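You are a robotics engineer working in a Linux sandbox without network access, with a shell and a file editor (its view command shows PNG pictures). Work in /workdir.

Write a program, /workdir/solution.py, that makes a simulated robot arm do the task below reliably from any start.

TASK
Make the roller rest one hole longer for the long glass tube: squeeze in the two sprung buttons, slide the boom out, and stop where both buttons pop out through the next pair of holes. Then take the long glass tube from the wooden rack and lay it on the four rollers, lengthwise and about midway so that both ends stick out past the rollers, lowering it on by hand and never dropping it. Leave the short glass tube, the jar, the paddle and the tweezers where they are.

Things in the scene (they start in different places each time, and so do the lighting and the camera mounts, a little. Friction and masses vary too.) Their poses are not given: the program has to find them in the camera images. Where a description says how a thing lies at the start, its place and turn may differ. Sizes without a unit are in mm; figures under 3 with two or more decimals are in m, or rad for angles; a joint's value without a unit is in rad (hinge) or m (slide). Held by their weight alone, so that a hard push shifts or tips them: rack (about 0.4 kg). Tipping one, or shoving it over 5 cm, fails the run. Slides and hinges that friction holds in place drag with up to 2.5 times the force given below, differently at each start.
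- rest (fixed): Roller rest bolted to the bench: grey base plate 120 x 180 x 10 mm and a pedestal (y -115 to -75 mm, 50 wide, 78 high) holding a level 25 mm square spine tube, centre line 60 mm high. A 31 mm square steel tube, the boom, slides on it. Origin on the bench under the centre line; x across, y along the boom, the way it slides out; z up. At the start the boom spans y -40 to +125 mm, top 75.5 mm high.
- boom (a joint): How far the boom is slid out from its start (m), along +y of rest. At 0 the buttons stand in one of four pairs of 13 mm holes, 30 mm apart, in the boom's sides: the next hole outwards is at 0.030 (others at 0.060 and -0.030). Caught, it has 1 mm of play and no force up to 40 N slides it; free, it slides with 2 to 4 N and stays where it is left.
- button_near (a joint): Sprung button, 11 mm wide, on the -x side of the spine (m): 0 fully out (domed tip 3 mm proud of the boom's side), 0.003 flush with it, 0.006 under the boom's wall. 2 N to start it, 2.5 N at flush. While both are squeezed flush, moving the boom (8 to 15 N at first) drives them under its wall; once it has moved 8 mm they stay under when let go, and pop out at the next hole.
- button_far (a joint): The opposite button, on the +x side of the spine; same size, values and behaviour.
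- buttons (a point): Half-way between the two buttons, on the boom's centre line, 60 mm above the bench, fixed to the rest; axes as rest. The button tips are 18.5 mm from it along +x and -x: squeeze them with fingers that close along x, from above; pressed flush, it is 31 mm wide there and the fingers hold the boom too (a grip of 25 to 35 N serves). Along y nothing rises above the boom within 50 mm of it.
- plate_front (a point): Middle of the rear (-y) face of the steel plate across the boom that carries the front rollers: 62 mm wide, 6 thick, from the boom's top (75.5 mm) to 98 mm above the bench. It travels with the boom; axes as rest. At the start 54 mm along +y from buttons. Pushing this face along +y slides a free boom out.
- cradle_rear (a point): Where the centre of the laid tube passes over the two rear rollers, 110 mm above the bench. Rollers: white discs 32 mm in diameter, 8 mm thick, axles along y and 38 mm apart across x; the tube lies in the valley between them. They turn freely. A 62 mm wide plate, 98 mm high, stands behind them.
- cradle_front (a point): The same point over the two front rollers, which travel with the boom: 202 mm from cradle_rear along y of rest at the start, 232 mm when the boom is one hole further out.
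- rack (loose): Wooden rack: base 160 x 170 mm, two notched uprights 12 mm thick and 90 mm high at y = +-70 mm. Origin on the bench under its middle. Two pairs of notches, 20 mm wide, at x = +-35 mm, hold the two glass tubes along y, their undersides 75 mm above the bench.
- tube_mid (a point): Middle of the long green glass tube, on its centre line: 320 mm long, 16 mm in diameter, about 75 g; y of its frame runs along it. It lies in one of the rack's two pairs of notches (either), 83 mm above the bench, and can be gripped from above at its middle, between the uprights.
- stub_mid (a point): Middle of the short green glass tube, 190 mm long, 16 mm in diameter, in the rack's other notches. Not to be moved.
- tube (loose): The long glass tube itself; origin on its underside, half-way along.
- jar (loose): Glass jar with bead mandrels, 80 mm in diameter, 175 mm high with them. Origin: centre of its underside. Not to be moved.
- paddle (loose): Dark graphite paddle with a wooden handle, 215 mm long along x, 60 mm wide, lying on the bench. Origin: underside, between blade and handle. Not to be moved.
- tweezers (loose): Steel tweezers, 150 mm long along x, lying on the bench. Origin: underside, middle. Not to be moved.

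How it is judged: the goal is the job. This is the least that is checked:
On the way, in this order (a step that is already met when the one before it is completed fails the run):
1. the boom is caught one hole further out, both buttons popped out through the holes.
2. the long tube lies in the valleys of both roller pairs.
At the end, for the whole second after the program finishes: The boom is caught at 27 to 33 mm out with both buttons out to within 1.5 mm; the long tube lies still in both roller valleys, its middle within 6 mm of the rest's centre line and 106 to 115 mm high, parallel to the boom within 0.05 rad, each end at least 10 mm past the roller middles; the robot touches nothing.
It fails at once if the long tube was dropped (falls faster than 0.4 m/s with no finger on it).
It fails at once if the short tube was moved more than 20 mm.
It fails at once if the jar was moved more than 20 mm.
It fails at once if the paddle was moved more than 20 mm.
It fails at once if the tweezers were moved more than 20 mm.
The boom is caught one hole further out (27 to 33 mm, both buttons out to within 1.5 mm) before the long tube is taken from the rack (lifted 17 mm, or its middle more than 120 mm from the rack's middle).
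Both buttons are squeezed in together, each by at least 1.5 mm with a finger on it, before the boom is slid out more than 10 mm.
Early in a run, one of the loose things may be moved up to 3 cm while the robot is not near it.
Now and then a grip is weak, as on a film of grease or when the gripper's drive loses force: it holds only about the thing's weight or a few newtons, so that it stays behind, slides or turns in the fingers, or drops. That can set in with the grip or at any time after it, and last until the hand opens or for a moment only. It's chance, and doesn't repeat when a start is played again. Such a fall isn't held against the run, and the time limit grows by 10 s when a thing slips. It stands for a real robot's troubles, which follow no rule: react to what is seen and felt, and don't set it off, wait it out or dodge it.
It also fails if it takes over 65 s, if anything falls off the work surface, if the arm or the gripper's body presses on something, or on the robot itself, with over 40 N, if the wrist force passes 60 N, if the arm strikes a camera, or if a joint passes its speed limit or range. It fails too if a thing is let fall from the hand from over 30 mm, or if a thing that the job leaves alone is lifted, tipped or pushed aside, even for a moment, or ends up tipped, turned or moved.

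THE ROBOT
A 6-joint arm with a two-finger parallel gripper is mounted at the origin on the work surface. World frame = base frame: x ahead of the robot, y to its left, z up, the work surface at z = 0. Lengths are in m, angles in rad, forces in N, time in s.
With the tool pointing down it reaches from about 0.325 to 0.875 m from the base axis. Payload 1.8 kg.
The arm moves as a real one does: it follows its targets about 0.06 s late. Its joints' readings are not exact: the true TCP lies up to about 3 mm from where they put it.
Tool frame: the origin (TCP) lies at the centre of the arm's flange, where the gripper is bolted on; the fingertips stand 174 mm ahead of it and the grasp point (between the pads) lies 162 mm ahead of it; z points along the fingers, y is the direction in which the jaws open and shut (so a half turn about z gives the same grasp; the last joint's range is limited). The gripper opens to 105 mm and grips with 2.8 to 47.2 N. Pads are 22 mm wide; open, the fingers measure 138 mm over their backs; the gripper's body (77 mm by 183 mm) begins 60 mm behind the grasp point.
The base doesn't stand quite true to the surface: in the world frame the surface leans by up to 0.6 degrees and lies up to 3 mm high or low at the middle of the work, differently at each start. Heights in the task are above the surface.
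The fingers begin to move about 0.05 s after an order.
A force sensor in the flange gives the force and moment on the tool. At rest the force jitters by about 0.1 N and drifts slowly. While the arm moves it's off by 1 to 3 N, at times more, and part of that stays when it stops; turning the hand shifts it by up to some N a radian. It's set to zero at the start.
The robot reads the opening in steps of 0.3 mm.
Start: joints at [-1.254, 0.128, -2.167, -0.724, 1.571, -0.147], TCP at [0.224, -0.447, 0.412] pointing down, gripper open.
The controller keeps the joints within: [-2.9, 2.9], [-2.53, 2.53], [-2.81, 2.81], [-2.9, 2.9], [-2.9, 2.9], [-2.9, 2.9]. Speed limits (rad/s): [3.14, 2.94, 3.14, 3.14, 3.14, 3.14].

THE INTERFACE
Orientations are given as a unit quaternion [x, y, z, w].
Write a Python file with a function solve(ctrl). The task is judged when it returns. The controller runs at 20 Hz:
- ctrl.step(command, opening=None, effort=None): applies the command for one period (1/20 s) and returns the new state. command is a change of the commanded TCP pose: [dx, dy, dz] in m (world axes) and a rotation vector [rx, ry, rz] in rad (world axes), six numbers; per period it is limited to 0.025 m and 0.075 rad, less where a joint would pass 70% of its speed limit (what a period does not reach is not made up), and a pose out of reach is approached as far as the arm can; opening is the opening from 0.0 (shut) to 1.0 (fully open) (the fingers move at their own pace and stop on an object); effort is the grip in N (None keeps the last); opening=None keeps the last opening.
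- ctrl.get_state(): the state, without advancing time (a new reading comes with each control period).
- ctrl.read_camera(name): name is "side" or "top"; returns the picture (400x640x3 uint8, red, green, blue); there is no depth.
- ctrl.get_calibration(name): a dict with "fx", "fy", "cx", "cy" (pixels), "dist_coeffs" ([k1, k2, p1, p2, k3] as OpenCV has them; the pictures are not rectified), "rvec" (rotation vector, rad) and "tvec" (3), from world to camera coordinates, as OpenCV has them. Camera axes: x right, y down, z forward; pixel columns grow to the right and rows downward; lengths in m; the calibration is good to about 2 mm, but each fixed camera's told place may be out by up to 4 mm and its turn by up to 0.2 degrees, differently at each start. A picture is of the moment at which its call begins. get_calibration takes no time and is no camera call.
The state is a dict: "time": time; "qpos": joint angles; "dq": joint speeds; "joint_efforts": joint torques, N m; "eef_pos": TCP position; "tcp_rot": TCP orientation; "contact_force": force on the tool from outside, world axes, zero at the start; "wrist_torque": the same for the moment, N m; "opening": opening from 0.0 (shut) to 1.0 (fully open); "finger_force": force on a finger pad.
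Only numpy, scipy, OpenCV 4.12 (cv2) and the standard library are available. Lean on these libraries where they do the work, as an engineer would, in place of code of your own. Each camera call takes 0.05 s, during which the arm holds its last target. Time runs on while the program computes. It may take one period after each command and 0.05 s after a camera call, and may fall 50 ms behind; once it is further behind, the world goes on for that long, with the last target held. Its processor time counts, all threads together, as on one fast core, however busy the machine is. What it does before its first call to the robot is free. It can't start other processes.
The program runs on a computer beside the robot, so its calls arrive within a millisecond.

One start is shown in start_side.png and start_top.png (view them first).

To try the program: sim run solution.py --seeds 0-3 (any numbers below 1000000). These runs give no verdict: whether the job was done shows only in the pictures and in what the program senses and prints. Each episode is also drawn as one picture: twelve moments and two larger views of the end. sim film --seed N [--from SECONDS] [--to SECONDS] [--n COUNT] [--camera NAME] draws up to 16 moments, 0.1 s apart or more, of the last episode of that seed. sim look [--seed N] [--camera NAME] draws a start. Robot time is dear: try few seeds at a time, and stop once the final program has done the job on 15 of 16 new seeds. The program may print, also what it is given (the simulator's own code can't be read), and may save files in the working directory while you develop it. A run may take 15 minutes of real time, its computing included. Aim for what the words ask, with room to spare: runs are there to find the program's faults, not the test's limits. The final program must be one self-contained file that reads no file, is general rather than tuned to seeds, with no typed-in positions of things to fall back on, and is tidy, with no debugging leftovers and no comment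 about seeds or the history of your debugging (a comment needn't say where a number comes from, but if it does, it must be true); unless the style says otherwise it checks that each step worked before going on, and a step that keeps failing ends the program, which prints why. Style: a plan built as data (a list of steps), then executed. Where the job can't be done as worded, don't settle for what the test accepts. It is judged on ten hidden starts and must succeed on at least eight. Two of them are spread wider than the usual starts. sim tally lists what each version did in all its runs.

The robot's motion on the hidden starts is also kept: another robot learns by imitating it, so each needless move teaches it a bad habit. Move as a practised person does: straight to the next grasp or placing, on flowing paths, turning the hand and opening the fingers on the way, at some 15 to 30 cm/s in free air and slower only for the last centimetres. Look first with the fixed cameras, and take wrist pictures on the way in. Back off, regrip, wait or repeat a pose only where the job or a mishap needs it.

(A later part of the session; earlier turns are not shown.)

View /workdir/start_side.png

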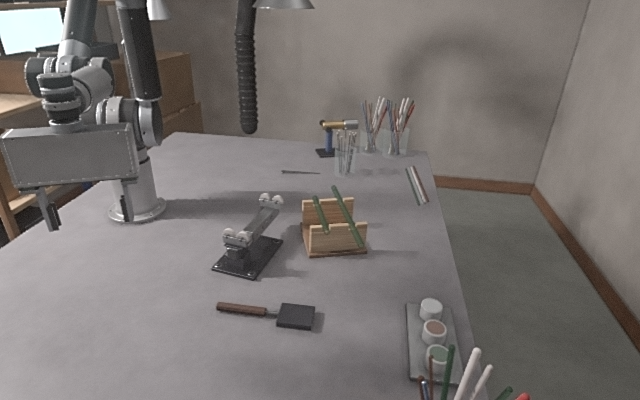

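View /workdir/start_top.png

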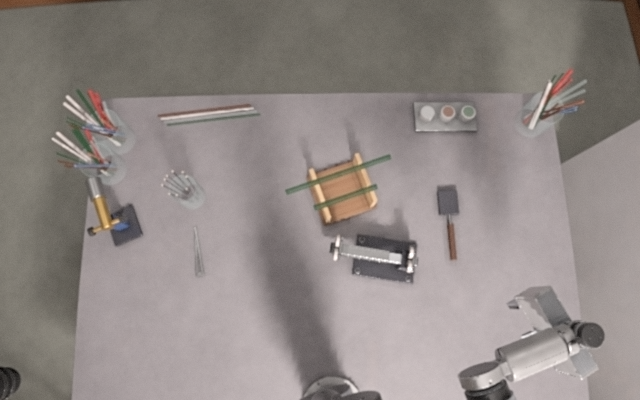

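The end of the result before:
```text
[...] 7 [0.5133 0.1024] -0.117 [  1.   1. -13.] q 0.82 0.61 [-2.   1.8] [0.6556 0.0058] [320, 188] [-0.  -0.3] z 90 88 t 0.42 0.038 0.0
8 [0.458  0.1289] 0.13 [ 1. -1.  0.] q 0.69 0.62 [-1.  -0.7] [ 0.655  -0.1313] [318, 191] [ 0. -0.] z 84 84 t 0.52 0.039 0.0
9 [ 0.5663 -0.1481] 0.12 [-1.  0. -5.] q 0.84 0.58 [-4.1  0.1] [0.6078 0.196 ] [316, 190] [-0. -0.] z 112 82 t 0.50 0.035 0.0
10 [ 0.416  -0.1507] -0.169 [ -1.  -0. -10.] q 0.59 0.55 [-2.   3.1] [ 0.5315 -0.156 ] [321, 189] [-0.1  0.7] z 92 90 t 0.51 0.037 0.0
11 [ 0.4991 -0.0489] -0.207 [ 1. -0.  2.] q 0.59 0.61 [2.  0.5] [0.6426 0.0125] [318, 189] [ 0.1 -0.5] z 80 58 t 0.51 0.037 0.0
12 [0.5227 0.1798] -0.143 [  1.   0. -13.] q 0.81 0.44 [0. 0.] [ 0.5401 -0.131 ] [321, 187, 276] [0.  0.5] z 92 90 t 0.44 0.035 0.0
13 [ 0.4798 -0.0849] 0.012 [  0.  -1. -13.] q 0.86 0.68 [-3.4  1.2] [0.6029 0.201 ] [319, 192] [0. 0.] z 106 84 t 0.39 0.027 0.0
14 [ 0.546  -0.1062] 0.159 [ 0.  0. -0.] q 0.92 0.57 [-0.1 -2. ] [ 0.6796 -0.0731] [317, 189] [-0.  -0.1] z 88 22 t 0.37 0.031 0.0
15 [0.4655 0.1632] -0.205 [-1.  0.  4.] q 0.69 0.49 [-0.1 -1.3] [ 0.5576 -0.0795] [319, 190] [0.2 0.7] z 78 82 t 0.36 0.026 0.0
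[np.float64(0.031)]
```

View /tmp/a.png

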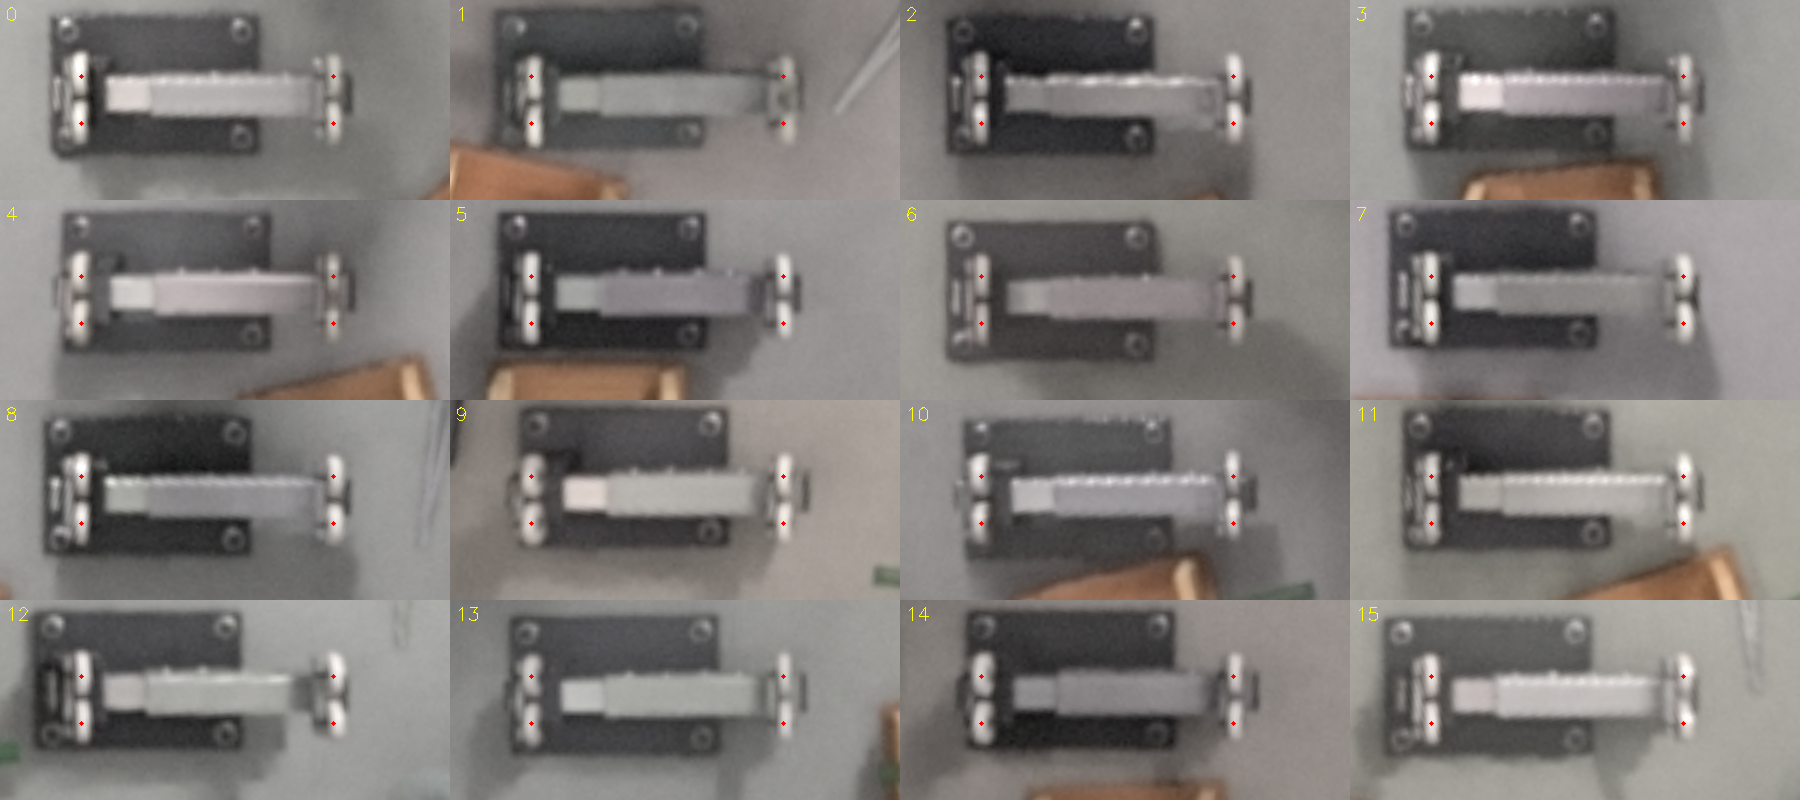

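```bash
cd /workdir; cat > wrap.txt <<'E'

import pickle as _pk
_solve=solve
INJECT=None
class _P:
    def __init__(s,c):s.c=c;s.log=[];s.pics=[];s.step_name='';s.job=None;s.n=Counter()
    def get_state(s):return s.c.get_state()
    def get_calibration(s,n):return s.c.get_calibration(n)
    def read_camera(s,n):
        im=s.c.read_camera(n);s.pics.append((s.step_name,n,s.c.get_state()['time'],im));return im
    def step(s,cmd,opening=None,effort=None):
        s.n[s.step_name]+=1
        if INJECT: opening,effort=INJECT(s,opening,effort)
        st=s.c.step(cmd,opening=opening,effort=effort);s.log.append((s.step_name,np.array(cmd),opening,effort,st));return st
def solve(ctrl):
    p=_P(ctrl);marks=[]
    def w(name,f):
        if f is None:return None
        def g(job):
            p.step_name=name;p.job=job;marks.append('%s@%.1f'%(f.__name__,ctrl.get_state()['time']));return f(job)
        return g
    PLAN[:]=[Step(s.name,w(s.action.__name__,s.action),s.remedy and w(s.remedy.__name__,s.remedy),s.resume) for s in PLAN]
    try:_solve(p)
    finally:
        j=p.job;tag=int(abs(ctrl.get_calibration('top')['tvec'][0])*1e7)
        print(tag,' '.join(marks));print('offset',(j.offset*1e3).round(1),'boom',j.boom_out)
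        _pk.dump(dict(log=p.log,pics=p.pics,rest=(*j.rest.origin[:2],j.rest.yaw),offset=j.offset,top_cal=ctrl.get_calibration('top'),side_cal=ctrl.get_calibration('side')),open('data/run_%d.pkl'%tag,'wb'))
E
cat > show.py <<'E'
import pickle,sys,numpy as np,solution as S
from scipy.spatial.transform import Rotation as R
d=pickle.load(open(f'data/run_{sys.argv[1]}.pkl','rb'));f=S.Frame(*d['rest'])
for n,c,o,e,s in d['log']:
    if any(k in n for k in sys.argv[2:]):
        p=s['eef_pos']+R.from_quat(s['tcp_rot']).apply([0,0,.162])
        print(n[:9],'%.2f'%s['time'],(f.to_local(p)*1e3).round(1),'F',(f.axes@s['contact_force']).round(1),'T',(f.axes@s['wrist_torque']).round(2),'%.1f %.1f'%(s['opening']*105,s['finger_force']))
E
cat solution.py wrap.txt > devrun.py; sim run devrun.py --seeds 1-3
```

```text
seed 1: ran (13.06 s, 0.31 s of it while the program computed)
  peaks (forces smoothed over 0.04 s; joint_speed as a share of its limit): {'wrist_N': 21.6, 'joint_speed': 0.28}
  printed:
    done: the boom is caught one hole further out and the tube lies on the rollers
    478877 survey@0.0 reach_boom@0.4 squeeze_buttons@3.8 slide_boom@4.4 let_go_of_boom@6.3 sight_tube@6.5 reach_tube@6.5 grip_tube@8.5 carry_tube@8.8 lower_tube@10.4 let_go_of_tube@10.9 check_tube@11.7
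    offset [0.8 0.1 0. ] boom 0.0
seed 2: ran (12.98 s, 0.28 s of it while the program computed)
  peaks (forces smoothed over 0.04 s; joint_speed as a share of its limit): {'wrist_N': 22.14, 'joint_speed': 0.37}
  printed:
    done: the boom is caught one hole further out and the tube lies on the rollers
    690910 survey@0.0 reach_boom@0.4 squeeze_buttons@3.4 slide_boom@4.1 let_go_of_boom@5.8 sight_tube@6.0 reach_tube@6.1 grip_tube@8.1 carry_tube@8.4 lower_tube@10.2 let_go_of_tube@10.8 check_tube@11.6
    offset [-6.5  0.7  0. ] boom 0.0
seed 3: ran (12.65 s, 0.3 s of it while the program computed)
  peaks (forces smoothed over 0.04 s; joint_speed as a share of its limit): {'wrist_N': 22.81, 'joint_speed': 0.31}
  printed:
    done: the boom is caught one hole further out and the tube lies on the rollers
    286996 survey@0.0 reach_boom@0.4 squeeze_buttons@3.0 slide_boom@3.7 let_go_of_boom@5.6 sight_tube@5.8 reach_tube@5.8 grip_tube@7.8 carry_tube@8.1 lower_tube@9.8 let_go_of_tube@10.4 check_tube@11.3
    offset [-2.1 -1.4  0. ] boom 0.0
seed 1 drawn, picture: /workdir/pics/film_20_1.png
seed 2 drawn, picture: /workdir/pics/film_20_2.png
seed 3 drawn, picture: /workdir/pics/film_20_3.png
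3 run
```

```bash
cd /workdir; python3 show.py 690910 squeeze slide let_go grip carry lower reach_tube
```

View /workdir/pics/film_20_2.png

```text
squeeze_b 3.48 [-1.  38.2 62.3] F [-0.2 -0.6  0.3] T [-0.01  0.02  0.02] 62.0 0.0
squeeze_b 3.53 [-1.  38.2 62.3] F [ 0.2 -0.8  0.1] T [0.01 0.01 0.02] 58.0 0.0
squeeze_b 3.58 [-0.9 38.2 62.4] F [-0.2 -1.   0.1] T [-0.    0.02  0.01] 50.3 0.0
squeeze_b 3.63 [-1.  38.2 62.3] F [-9.7 -2.2  4.8] T [-0.24  1.98 -0.06] 41.6 5.7
squeeze_b 3.68 [-1.8 38.2 62. ] F [-10.5   0.3   9.5] T [ 0.26  2.08 -0.07] 40.0 5.0
squeeze_b 3.73 [-2.9 38.  61.7] F [-10.4   3.    8.4] T [ 0.69  2.03 -0.12] 38.1 5.0
squeeze_b 3.78 [-3.9 37.8 61.7] F [-10.6   4.3   7.8] T [ 0.83  1.98 -0.14] 36.2 5.0
squeeze_b 3.83 [-4.9 37.7 61.6] F [-10.7   3.1   8.5] T [ 0.64  2.01 -0.12] 34.0 5.0
squeeze_b 3.88 [-5.6 37.7 61.6] F [-6.6  1.   4.3] T [ 0.27  1.21 -0.07] 32.6 5.0
squeeze_b 3.93 [-6.  37.7 61.6] F [-5.7  0.9  4. ] T [ 0.25  1.13 -0.07] 31.8 5.0
squeeze_b 3.98 [-6.3 37.7 61.6] F [-5.5  1.3  3.6] T [ 0.33  1.07 -0.06] 31.3 5.0
squeeze_b 4.03 [-6.5 37.7 61.6] F [-1.5  1.7 -0.4] T [ 0.45  0.43 -0.2 ] 30.7 30.0
squeeze_b 4.08 [-6.5 37.7 61.6] F [-1.6  1.6 -0.5] T [ 0.44  0.49 -0.2 ] 30.7 30.0
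slide_boo 4.13 [-6.5 37.7 61.6] F [-1.7  1.8 -0.4] T [ 0.45  0.49 -0.21] 30.7 30.0
slide_boo 4.18 [-6.5 37.7 61.6] F [-1.4  0.9 -0.4] T [ 0.31  0.45 -0.22] 30.7 30.0
slide_boo 4.23 [-6.5 37.7 61.6] F [-1.5 -3.4  2.6] T [-0.36  0.49 -0.18] 30.7 30.0
slide_boo 4.28 [-6.5 37.9 61.6] F [-0.3 -6.3  6.3] T [-0.91  0.51 -0.17] 30.7 30.0
slide_boo 4.33 [-6.6 38.2 61.6] F [ 5.2 -8.   3.8] T [-1.14 -0.47 -0.14] 30.7 30.0
slide_boo 4.38 [-6.6 38.7 61.6] F [13.1 -8.1 -2.9] T [-1.1  -1.93 -0.1 ] 30.7 30.0
slide_boo 4.43 [-6.7 39.  61.7] F [20.2 -7.9 -8.8] T [-1.05 -3.19 -0.04] 30.7 30.0
slide_boo 4.48 [-6.6 39.6 61.7] F [ 14.5  -7.9 -10.5] T [-1.11 -2.14 -0.02] 30.7 30.0
slide_boo 4.53 [-6.6 40.3 61.6] F [ 6.9 -9.5  0.8] T [-1.43 -0.74 -0.02] 30.7 30.0
slide_boo 4.58 [-6.5 41.1 61.6] F [  0.5 -10.2  12.1] T [-1.62  0.54 -0.07] 30.7 30.1
slide_boo 4.63 [-6.5 41.9 61.6] F [  1.2 -10.3   7.8] T [-1.62  0.49 -0.1 ] 30.7 30.1
slide_boo 4.68 [-6.5 42.7 61.6] F [  4.  -11.1   3.8] T [-1.67 -0.   -0.1 ] 30.7 30.1
slide_boo 4.73 [-6.5 43.4 61.6] F [  2.  -11.3   7.8] T [-1.78  0.41 -0.1 ] 30.7 30.1
slide_boo 4.78 [-6.5 44.6 61.6] F [ 2.1 -1.2  5.7] T [-0.11  0.33 -0.11] 30.7 30.1
slide_boo 4.83 [-6.5 45.7 61.6] F [ 1.9 -2.4  7.3] T [-0.3   0.37 -0.19] 30.7 30.1
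slide_boo 4.88 [-6.5 46.6 61.6] F [ 1.2 -5.7  9.4] T [-0.77  0.48 -0.24] 30.7 30.1
slide_boo 4.93 [-6.5 47.6 61.6] F [-0.4 -5.8 11.3] T [-0.76  0.64 -0.23] 30.7 30.1
slide_boo 4.98 [-6.5 48.7 61.6] F [-1.2 -6.1 12.9] T [-0.8   0.76 -0.22] 30.7 30.1
slide_boo 5.03 [-6.5 50.1 61.6] F [-2.  -5.8 15. ] T [-0.81  0.8  -0.23] 30.7 30.0
slide_boo 5.08 [-6.5 51.6 61.6] F [-1.5 -5.9 16.8] T [-0.81  0.8  -0.23] 30.7 30.0
slide_boo 5.13 [-6.5 53.2 61.6] F [-1.1 -6.2 17. ] T [-0.78  0.63 -0.24] 30.7 30.0
slide_boo 5.18 [-6.5 54.8 61.7] F [ 3.7 -6.   9.3] T [-0.71 -0.35 -0.22] 30.7 30.0
slide_boo 5.23 [-6.6 56.3 61.7] F [ 6.7 -5.7  2.9] T [-0.62 -1.15 -0.19] 30.7 30.0
slide_boo 5.28 [-6.6 57.8 61.7] F [ 6.6 -5.9  1.3] T [-0.56 -1.3  -0.17] 30.7 30.0
slide_boo 5.33 [-6.5 59.3 61.7] F [ 4.3 -5.8  3.1] T [-0.56 -0.97 -0.16] 30.7 30.0
slide_boo 5.38 [-6.5 60.9 61.7] F [ 2.8 -5.6  4.2] T [-0.56 -0.79 -0.17] 30.7 30.0
slide_boo 5.43 [-6.5 62.5 61.7] F [ 3.1 -5.1  4.9] T [-0.27 -0.87 -0.18] 30.7 30.0
slide_boo 5.48 [-6.5 64.4 61.7] F [ 1.  -1.4  6.6] T [ 0.08 -0.63 -0.26] 30.7 30.0
slide_boo 5.53 [-6.5 66.  61.8] F [ 2.  -1.6  1.6] T [ 0.15 -1.01 -0.35] 30.7 30.0
slide_boo 5.58 [-6.5 66.9 61.8] F [ 4.2 -3.3 -3. ] T [-0.11 -1.69 -0.38] 30.7 30.0
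slide_boo 5.63 [-6.5 67.6 61.9] F [ 3.9 -3.7 -5.6] T [-0.14 -1.59 -0.35] 30.7 30.0
slide_boo 5.68 [-6.5 68.1 61.9] F [ 4.1 -4.1 -6.6] T [-0.16 -1.58 -0.33] 30.7 30.1
slide_boo 5.73 [-6.5 68.6 61.9] F [ 2.6 -4.1 -5.5] T [-0.17 -1.32 -0.33] 30.7 30.1
slide_boo 5.78 [-6.5 69.2 61.9] F [-2.2 -8.9  0.3] T [-1.09 -0.54 -0.34] 30.7 30.1
slide_boo 5.83 [-6.5 69.4 61.8] F [ -5.1 -16.7   6.3] T [-2.54  0.08 -0.26] 30.7 30.1
let_go_of 5.88 [-6.5 69.4 61.8] F [ -5.3 -18.4   7.3] T [-2.8   0.16 -0.18] 30.7 30.0
let_go_of 5.93 [-6.5 71.  61.9] F [-0.4 -0.8 -0.2] T [ 0.05 -0.02  0.01] 34.8 0.0
let_go_of 5.98 [-6.3 71.6 62. ] F [-0.6 -0.9  0.2] T [-0.01  0.01  0.02] 42.4 0.0
let_go_of 6.03 [-6.1 71.9 62.1] F [-0.8 -0.5  0.1] T [0.01 0.   0.01] 49.8 0.0
reach_tub 6.13 [-5.4 72.3 63. ] F [-0.4 -0.8 -0.1] T [ 0.   -0.    0.02] 53.6 0.0
reach_tub 6.18 [-5.4 72.3 63.7] F [-0.4 -0.5 -0.4] T [-0.   -0.02  0.01] 49.8 0.0
reach_tub 6.23 [-5.9 72.2 65.2] F [-0.1 -0.9 -0.9] T [0.02 0.   0.01] 46.0 0.0
reach_tub 6.28 [-6.3 72.  68.7] F [-0.3 -1.2 -1.4] T [ 0.   -0.    0.02] 44.6 0.0
reach_tub 6.33 [-6.6 71.9 74.5] F [-0.2 -0.3 -1.4] T [ 0.01 -0.01  0.01] 44.3 0.0
reach_tub 6.38 [-6.8 71.9 82.6] F [-0.7 -0.6 -1.8] T [ 0.   -0.01  0.01] 44.1 0.0
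reach_tub 6.43 [-6.6 71.9 92.9] F [ 0.  -0.7 -1.3] T [0.01 0.   0.02] 44.1 0.0
reach_tub 6.48 [ -6.3  72.  105.2] F [-0.2  0.2 -0.2] T [-0.    0.02  0.02] 44.1 0.0
reach_tub 6.53 [ -5.1  72.4 119. ] F [ 1.2 -1.1 -0.3] T [0.   0.05 0.01] 44.1 0.0
reach_tub 6.58 [ -2.1  73.3 132.7] F [-0.3 -1.3 -0. ] T [-0.01  0.06  0.01] 44.1 0.0
reach_tub 6.63 [  2.7  74.7 144.1] F [-1.8 -1.9  0.9] T [-0.    0.05  0.02] 44.1 0.0
reach_tub 6.68 [  8.9  76.3 151.8] F [-1.7 -0.3 -0.1] T [0.03 0.08 0.02] 44.1 0.0
reach_tub 6.73 [ 17.1  77.3 156.3] F [-0.2 -0.1 -1. ] T [0.01 0.08 0.01] 44.1 0.0
reach_tub 6.78 [ 28.1  77.9 159.5] F [-0.8 -0.3 -0.2] T [0.01 0.08 0.02] 44.1 0.0
reach_tub 6.83 [ 41.2  78.1 160.9] F [ 0.1 -0.5  1. ] T [0.01 0.03 0.  ] 44.1 0.0
reach_tub 6.88 [ 54.8  78.  160.3] F [ 0.4 -0.9  1.5] T [0.   0.01 0.  ] 44.1 0.0
reach_tub 6.93 [ 68.3  77.7 158.8] F [-0.1 -0.4  1.1] T [0.01 0.01 0.  ] 44.1 0.0
reach_tub 6.98 [ 81.7  77.5 157.5] F [ 0.4 -1.2  0.5] T [-0.    0.01  0.01] 44.1 0.0
reach_tub 7.03 [ 95.3  77.3 156.9] F [-0.7  0.2 -0.2] T [0.   0.02 0.  ] 44.1 0.0
reach_tub 7.08 [109.   77.2 156.9] F [-0.6 -0.2  0.5] T [0.   0.01 0.01] 44.1 0.0
reach_tub 7.13 [122.8  77.2 157.1] F [ 1.2 -0.2  0.3] T [ 0.    0.01 -0.  ] 44.1 0.0
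reach_tub 7.18 [136.6  77.2 157.4] F [ 0.  -0.7  0.3] T [0.   0.02 0.01] 44.1 0.0
reach_tub 7.23 [150.4  77.1 157.7] F [-0.5 -0.6  0.7] T [-0.    0.01  0.01] 44.1 0.0
reach_tub 7.28 [164.1  77.1 157.9] F [-0.4 -1.2  1.4] T [0.   0.01 0.  ] 44.1 0.0
reach_tub 7.33 [177.8  77.  158. ] F [-0.8 -0.1 -0.6] T [ 0.   -0.01  0.  ] 44.1 0.0
reach_tub 7.38 [191.  77. 158.] F [-0.4 -0.5  0.2] T [-0.   -0.03  0.01] 44.1 0.0
reach_tub 7.43 [202.9  76.9 157.1] F [ 0.7 -1.3  1.3] T [ 0.   -0.05  0.01] 44.1 0.0
reach_tub 7.48 [212.4  76.9 154.4] F [ 0.9 -0.7  0.9] T [ 0.   -0.06  0.  ] 44.1 0.0
reach_tub 7.53 [219.1  76.8 149.2] F [ 1.3 -0.7  2. ] T [ 0.01 -0.08  0.  ] 44.1 0.0
reach_tub 7.58 [222.4  76.5 140.4] F [ 1.1 -0.8  1.6] T [-0.01 -0.02  0.  ] 44.1 0.0
reach_tub 7.63 [224.4  76.4 130.2] F [ 0.9 -0.6  0.6] T [-0.   -0.05  0.  ] 44.1 0.0
reach_tub 7.68 [225.2  76.4 119.5] F [ 0.3 -1.4 -0.1] T [-0.  0.  0.] 44.1 0.0
reach_tub 7.73 [225.9  76.5 110.3] F [-0.3 -0.6 -1.1] T [-0.  0.  0.] 44.1 0.0
reach_tub 7.78 [226.4  76.6 103.2] F [-1.1 -0.5 -1.1] T [-0.01  0.01  0.  ] 44.1 0.0
reach_tub 7.83 [227.2  76.5  98.1] F [-0.1 -1.5 -0.1] T [0.01 0.01 0.  ] 44.1 0.0
reach_tub 7.88 [228.1  75.7  94.2] F [-0.3 -1.2  0.2] T [0.01 0.   0.01] 44.1 0.0
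reach_tub 7.93 [228.8  74.5  90.9] F [-0.2 -0.8  0.5] T [ 0.   -0.    0.01] 44.1 0.0
reach_tub 7.98 [228.7  73.2  87.6] F [-0.1 -0.6  0.5] T [-0.03 -0.01  0.01] 44.1 0.0
reach_tub 8.03 [228.3  72.1  84.7] F [-0.2 -0.2  0.2] T [-0.01  0.01  0.  ] 44.1 0.0
reach_tub 8.08 [228.   71.2  82.7] F [-0.4  0.   0.4] T [-0.01  0.01  0.  ] 44.1 0.0
reach_tub 8.13 [227.8  70.5  81.6] F [-0.2 -0.3  0.2] T [-0.01  0.01  0.01] 44.1 0.0
grip_tube 8.18 [227.8  70.   81.4] F [-0.1 -0.7  0.3] T [-0.    0.02 -0.  ] 44.1 0.0
grip_tube 8.23 [227.9  69.7  81.4] F [-0.2 -0.3  0.3] T [-0.    0.01  0.  ] 40.0 0.0
grip_tube 8.28 [227.9  69.5  81.4] F [-0.1 -0.3  0.2] T [-0.  0.  0.] 32.1 0.0
grip_tube 8.33 [227.8  69.4  81.3] F [-0.2 -0.4 -0. ] T [0.   0.01 0.01] 23.4 0.0
grip_tube 8.38 [227.8  69.3  81.2] F [-0.2 -0.6  0.1] T [-0.02  0.01  0.  ] 15.5 18.1
grip_tube 8.43 [227.7  69.2  81.2] F [-0.1 -0.1  0.9] T [0.03 0.   0.01] 15.5 18.0
carry_tub 8.48 [227.7  69.2  81.2] F [ 0.1 -0.1  0.9] T [ 0.04 -0.01  0.01] 15.5 18.0
carry_tub 8.53 [227.7  69.2  81.2] F [-0.2  0.1  1.1] T [ 0.05 -0.01  0.01] 15.5 18.0
carry_tub 8.58 [227.7  69.2  81.2] F [ 0.3 -0.2 -0.7] T [ 0.02 -0.03  0.01] 15.5 18.0
carry_tub 8.63 [226.7  69.   82. ] F [ 0.5 -0.7 -1.7] T [ 0.02 -0.01  0.  ] 15.5 18.0
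carry_tub 8.68 [225.3  68.7  85.5] F [ 0.2 -0.1 -2.4] T [0.01 0.01 0.01] 15.5 18.0
carry_tub 8.73 [224.5  68.5  92.9] F [ 1.4 -0.5 -3.1] T [ 0.01 -0.02  0.  ] 15.5 18.0
carry_tub 8.78 [223.7  68.3 102.7] F [ 0.2 -0.8 -1.5] T [ 0.01 -0.02  0.01] 15.5 18.0
carry_tub 8.83 [222.8  68.2 113.9] F [-0.7 -1.3 -1.1] T [0.   0.01 0.01] 15.5 18.0
carry_tub 8.88 [222.7  68.2 126.2] F [-0.6 -0.5 -1.5] T [-0.01  0.01  0.01] 15.5 18.0
carry_tub 8.93 [222.3  68.1 138.1] F [1.  0.4 0.6] T [ 0.03 -0.13 -0.  ] 15.5 18.0
carry_tub 8.98 [218.1  67.3 145.5] F [ 1.4 -0.5  1.9] T [ 0.04 -0.13  0.01] 15.5 18.0
carry_tub 9.03 [209.2  65.7 147.9] F [ 0.5 -0.2 -0.1] T [ 0.01 -0.06  0.  ] 15.5 18.0
carry_tub 9.08 [198.1  63.6 147.8] F [ 1.  -0.3 -0.7] T [ 0.05 -0.03  0.02] 15.5 18.0
carry_tub 9.13 [186.   60.8 147.2] F [ 0.9 -1.3 -1.5] T [ 0.02 -0.04  0.02] 15.5 18.0
carry_tub 9.18 [172.5  57.8 146.3] F [ 1.2  0.  -2.1] T [ 0.   -0.01  0.01] 15.5 18.0
carry_tub 9.23 [158.8  54.8 145.9] F [ 0.7  0.7 -1.7] T [-0.  0. -0.] 15.5 18.0
carry_tub 9.28 [145.3  51.9 146.2] F [ 0.5 -1.1 -0.8] T [0.   0.   0.01] 15.5 18.0
carry_tub 9.33 [132.   49.2 146.6] F [ 1.  -0.4 -0.5] T [ 0.   -0.    0.02] 15.5 18.0
carry_tub 9.38 [118.8  46.4 147. ] F [-0.2 -0.8 -0.1] T [ 0.   -0.01  0.01] 15.5 18.0
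carry_tub 9.43 [105.5  43.6 147.2] F [1.4 0.9 0.4] T [ 0.   -0.    0.01] 15.5 18.0
carry_tub 9.48 [ 92.1  40.8 147.3] F [-0.2 -0.3 -1.3] T [ 0.01 -0.    0.01] 15.5 18.0
carry_tub 9.53 [ 78.7  38.  147.3] F [ 0.6 -0.9 -1.1] T [ 0.   -0.01  0.02] 15.5 18.0
carry_tub 9.58 [ 65.4  35.2 147.4] F [ 1.  -1.1 -1.5] T [-0. -0.  0.] 15.5 18.0
carry_tub 9.63 [ 52.   32.4 147.5] F [ 0.3 -1.9 -1.3] T [0.01 0.01 0.01] 15.5 18.0
carry_tub 9.68 [ 38.7  29.6 147.5] F [ 1.  -1.4 -1.2] T [ 0.01 -0.    0.01] 15.5 18.0
carry_tub 9.73 [ 25.8  26.9 147.7] F [-0.  -1.8 -1.3] T [0.   0.05 0.01] 15.5 18.0
carry_tub 9.78 [ 14.5  24.5 147.9] F [-1.5 -1.6 -0.8] T [-0.01  0.08  0.01] 15.5 18.0
carry_tub 9.83 [  5.6  22.7 147.7] F [-0.6 -0.9 -0.5] T [-0.01  0.09  0.  ] 15.5 18.0
carry_tub 9.88 [ -0.7  21.4 146. ] F [-1.  -0.8 -1.4] T [-0.01  0.08  0.01] 15.5 18.0
carry_tub 9.93 [ -4.3  20.6 143.7] F [-1.3 -1.6 -0.2] T [-0.02  0.11  0.01] 15.5 18.0
carry_tub 9.98 [ -5.4  20.3 139.6] F [-1.1 -1.   0.8] T [-0.01  0.06  0.01] 15.5 18.0
carry_tub 10.03 [ -5.8  20.2 133.4] F [-0.9  0.   0.4] T [0.   0.01 0.  ] 15.5 18.0
carry_tub 10.08 [ -6.4  20.1 126.7] F [-0.3 -0.9 -0.8] T [0.   0.   0.01] 15.5 18.0
carry_tub 10.13 [ -7.   19.9 121.3] F [-0.2 -1.3 -1.1] T [0.   0.02 0.02] 15.5 18.0
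carry_tub 10.18 [ -7.2  19.9 117.7] F [-0.7 -1.4 -1.1] T [0.   0.02 0.01] 15.5 18.0
carry_tub 10.23 [ -7.   19.9 115.6] F [-0.6 -1.3 -0.6] T [0.01 0.   0.02] 15.5 18.0
lower_tub 10.28 [ -6.8  20.  114.2] F [-0.3 -0.7 -0.7] T [0.   0.   0.02] 15.5 18.0
lower_tub 10.33 [ -6.6  20.  113.4] F [-0.3 -0.7 -0.8] T [-0.    0.02  0.01] 15.5 18.0
lower_tub 10.38 [ -6.4  20.  113.2] F [-0.6 -0.5 -0.3] T [-0.    0.01  0.  ] 15.5 18.0
lower_tub 10.43 [ -6.1  20.1 113. ] F [-0.3 -0.8 -0.2] T [0.01 0.01 0.01] 15.5 18.0
lower_tub 10.48 [ -6.   20.1 112.5] F [-0.5 -0.9 -0.6] T [0.01 0.01 0.01] 15.5 18.0
lower_tub 10.53 [ -6.   20.1 111.8] F [-0.5 -0.7 -0.6] T [0.01 0.01 0.01] 15.5 18.0
lower_tub 10.58 [ -6.1  20.1 110.8] F [-0.  -1.  -0.5] T [0.   0.01 0.01] 15.5 18.0
lower_tub 10.63 [ -6.2  20.  109.8] F [-0.4 -0.8 -1.1] T [ 0.01 -0.    0.02] 15.5 18.0
lower_tub 10.68 [ -6.3  20.  108.8] F [-0.4 -0.4 -0.5] T [-0.01  0.03 -0.  ] 15.5 18.0
lower_tub 10.73 [ -6.4  20.  108. ] F [-3.2 -0.7  3.4] T [-0.04  0.55 -0.08] 15.5 18.0
lower_tub 10.78 [ -6.3  20.1 107.5] F [-13.3  -2.3  18.3] T [-0.29  2.35 -0.09] 15.5 18.0
let_go_of 10.83 [ -6.3  20.1 107.2] F [-15.   -2.2  21.3] T [-0.2   2.63 -0.03] 15.5 18.0
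let_go_of 10.88 [ -6.5  20.  106.6] F [-0.8 -0.6  0.6] T [0.05 0.02 0.02] 19.6 0.0
let_go_of 10.93 [ -6.6  20.  106.2] F [-0.  -1.   0.2] T [-0.01 -0.01  0.01] 27.2 0.0
let_go_of 10.98 [ -6.6  20.  106.2] F [ 0.  -0.8  0.2] T [ 0.01 -0.01  0.01] 36.2 0.0
let_go_of 11.03 [ -6.6  20.  106.2] F [ 0.  -1.1  0.1] T [0.01 0.01 0.02] 41.4 0.0
let_go_of 11.08 [ -6.6  20.  106.2] F [ 0.1 -1.   0.4] T [ 0.01 -0.02  0.02] 43.0 0.0
let_go_of 11.13 [ -8.1  19.7 105.9] F [-0.2 -0.6 -0.6] T [ 0.   -0.01  0.  ] 43.5 0.0
let_go_of 11.18 [-10.3  19.3 107.2] F [ 0.  -0.9 -1.1] T [ 0.01 -0.01  0.01] 43.8 0.0
let_go_of 11.23 [-12.4  19.  111.5] F [-1.  -0.9 -1.4] T [-0.    0.04  0.02] 44.1 0.0
let_go_of 11.28 [-13.1  18.9 118.9] F [-1.8 -0.4 -0.6] T [-0.01  0.02  0.01] 44.1 0.0
let_go_of 11.33 [-12.3  19.  128.6] F [-1.5 -1.3 -1. ] T [ 0.01 -0.01  0.01] 44.1 0.0
let_go_of 11.38 [-10.8  19.3 138.1] F [-0.2 -1.9  0.1] T [ 0.02 -0.02  0.01] 44.1 0.0
let_go_of 11.43 [ -9.9  19.4 145.4] F [ 0.  -0.   0.9] T [ 0.01 -0.02  0.02] 44.1 0.0
let_go_of 11.48 [ -9.6  19.5 150.2] F [-0.3 -0.7  0.5] T [ 0.02 -0.01  0.01] 44.1 0.0
let_go_of 11.53 [ -9.7  19.5 153.1] F [-0.3 -0.7 -0.2] T [0.01 0.01 0.01] 44.1 0.0
let_go_of 11.58 [ -9.7  19.5 155. ] F [-0.1 -0.7 -1. ] T [-0.01  0.    0.01] 44.1 0.0
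let_go_of 11.63 [ -9.3  19.5 156.7] F [-0.6 -0.4 -0.5] T [-0.   -0.    0.01] 44.1 0.0
```

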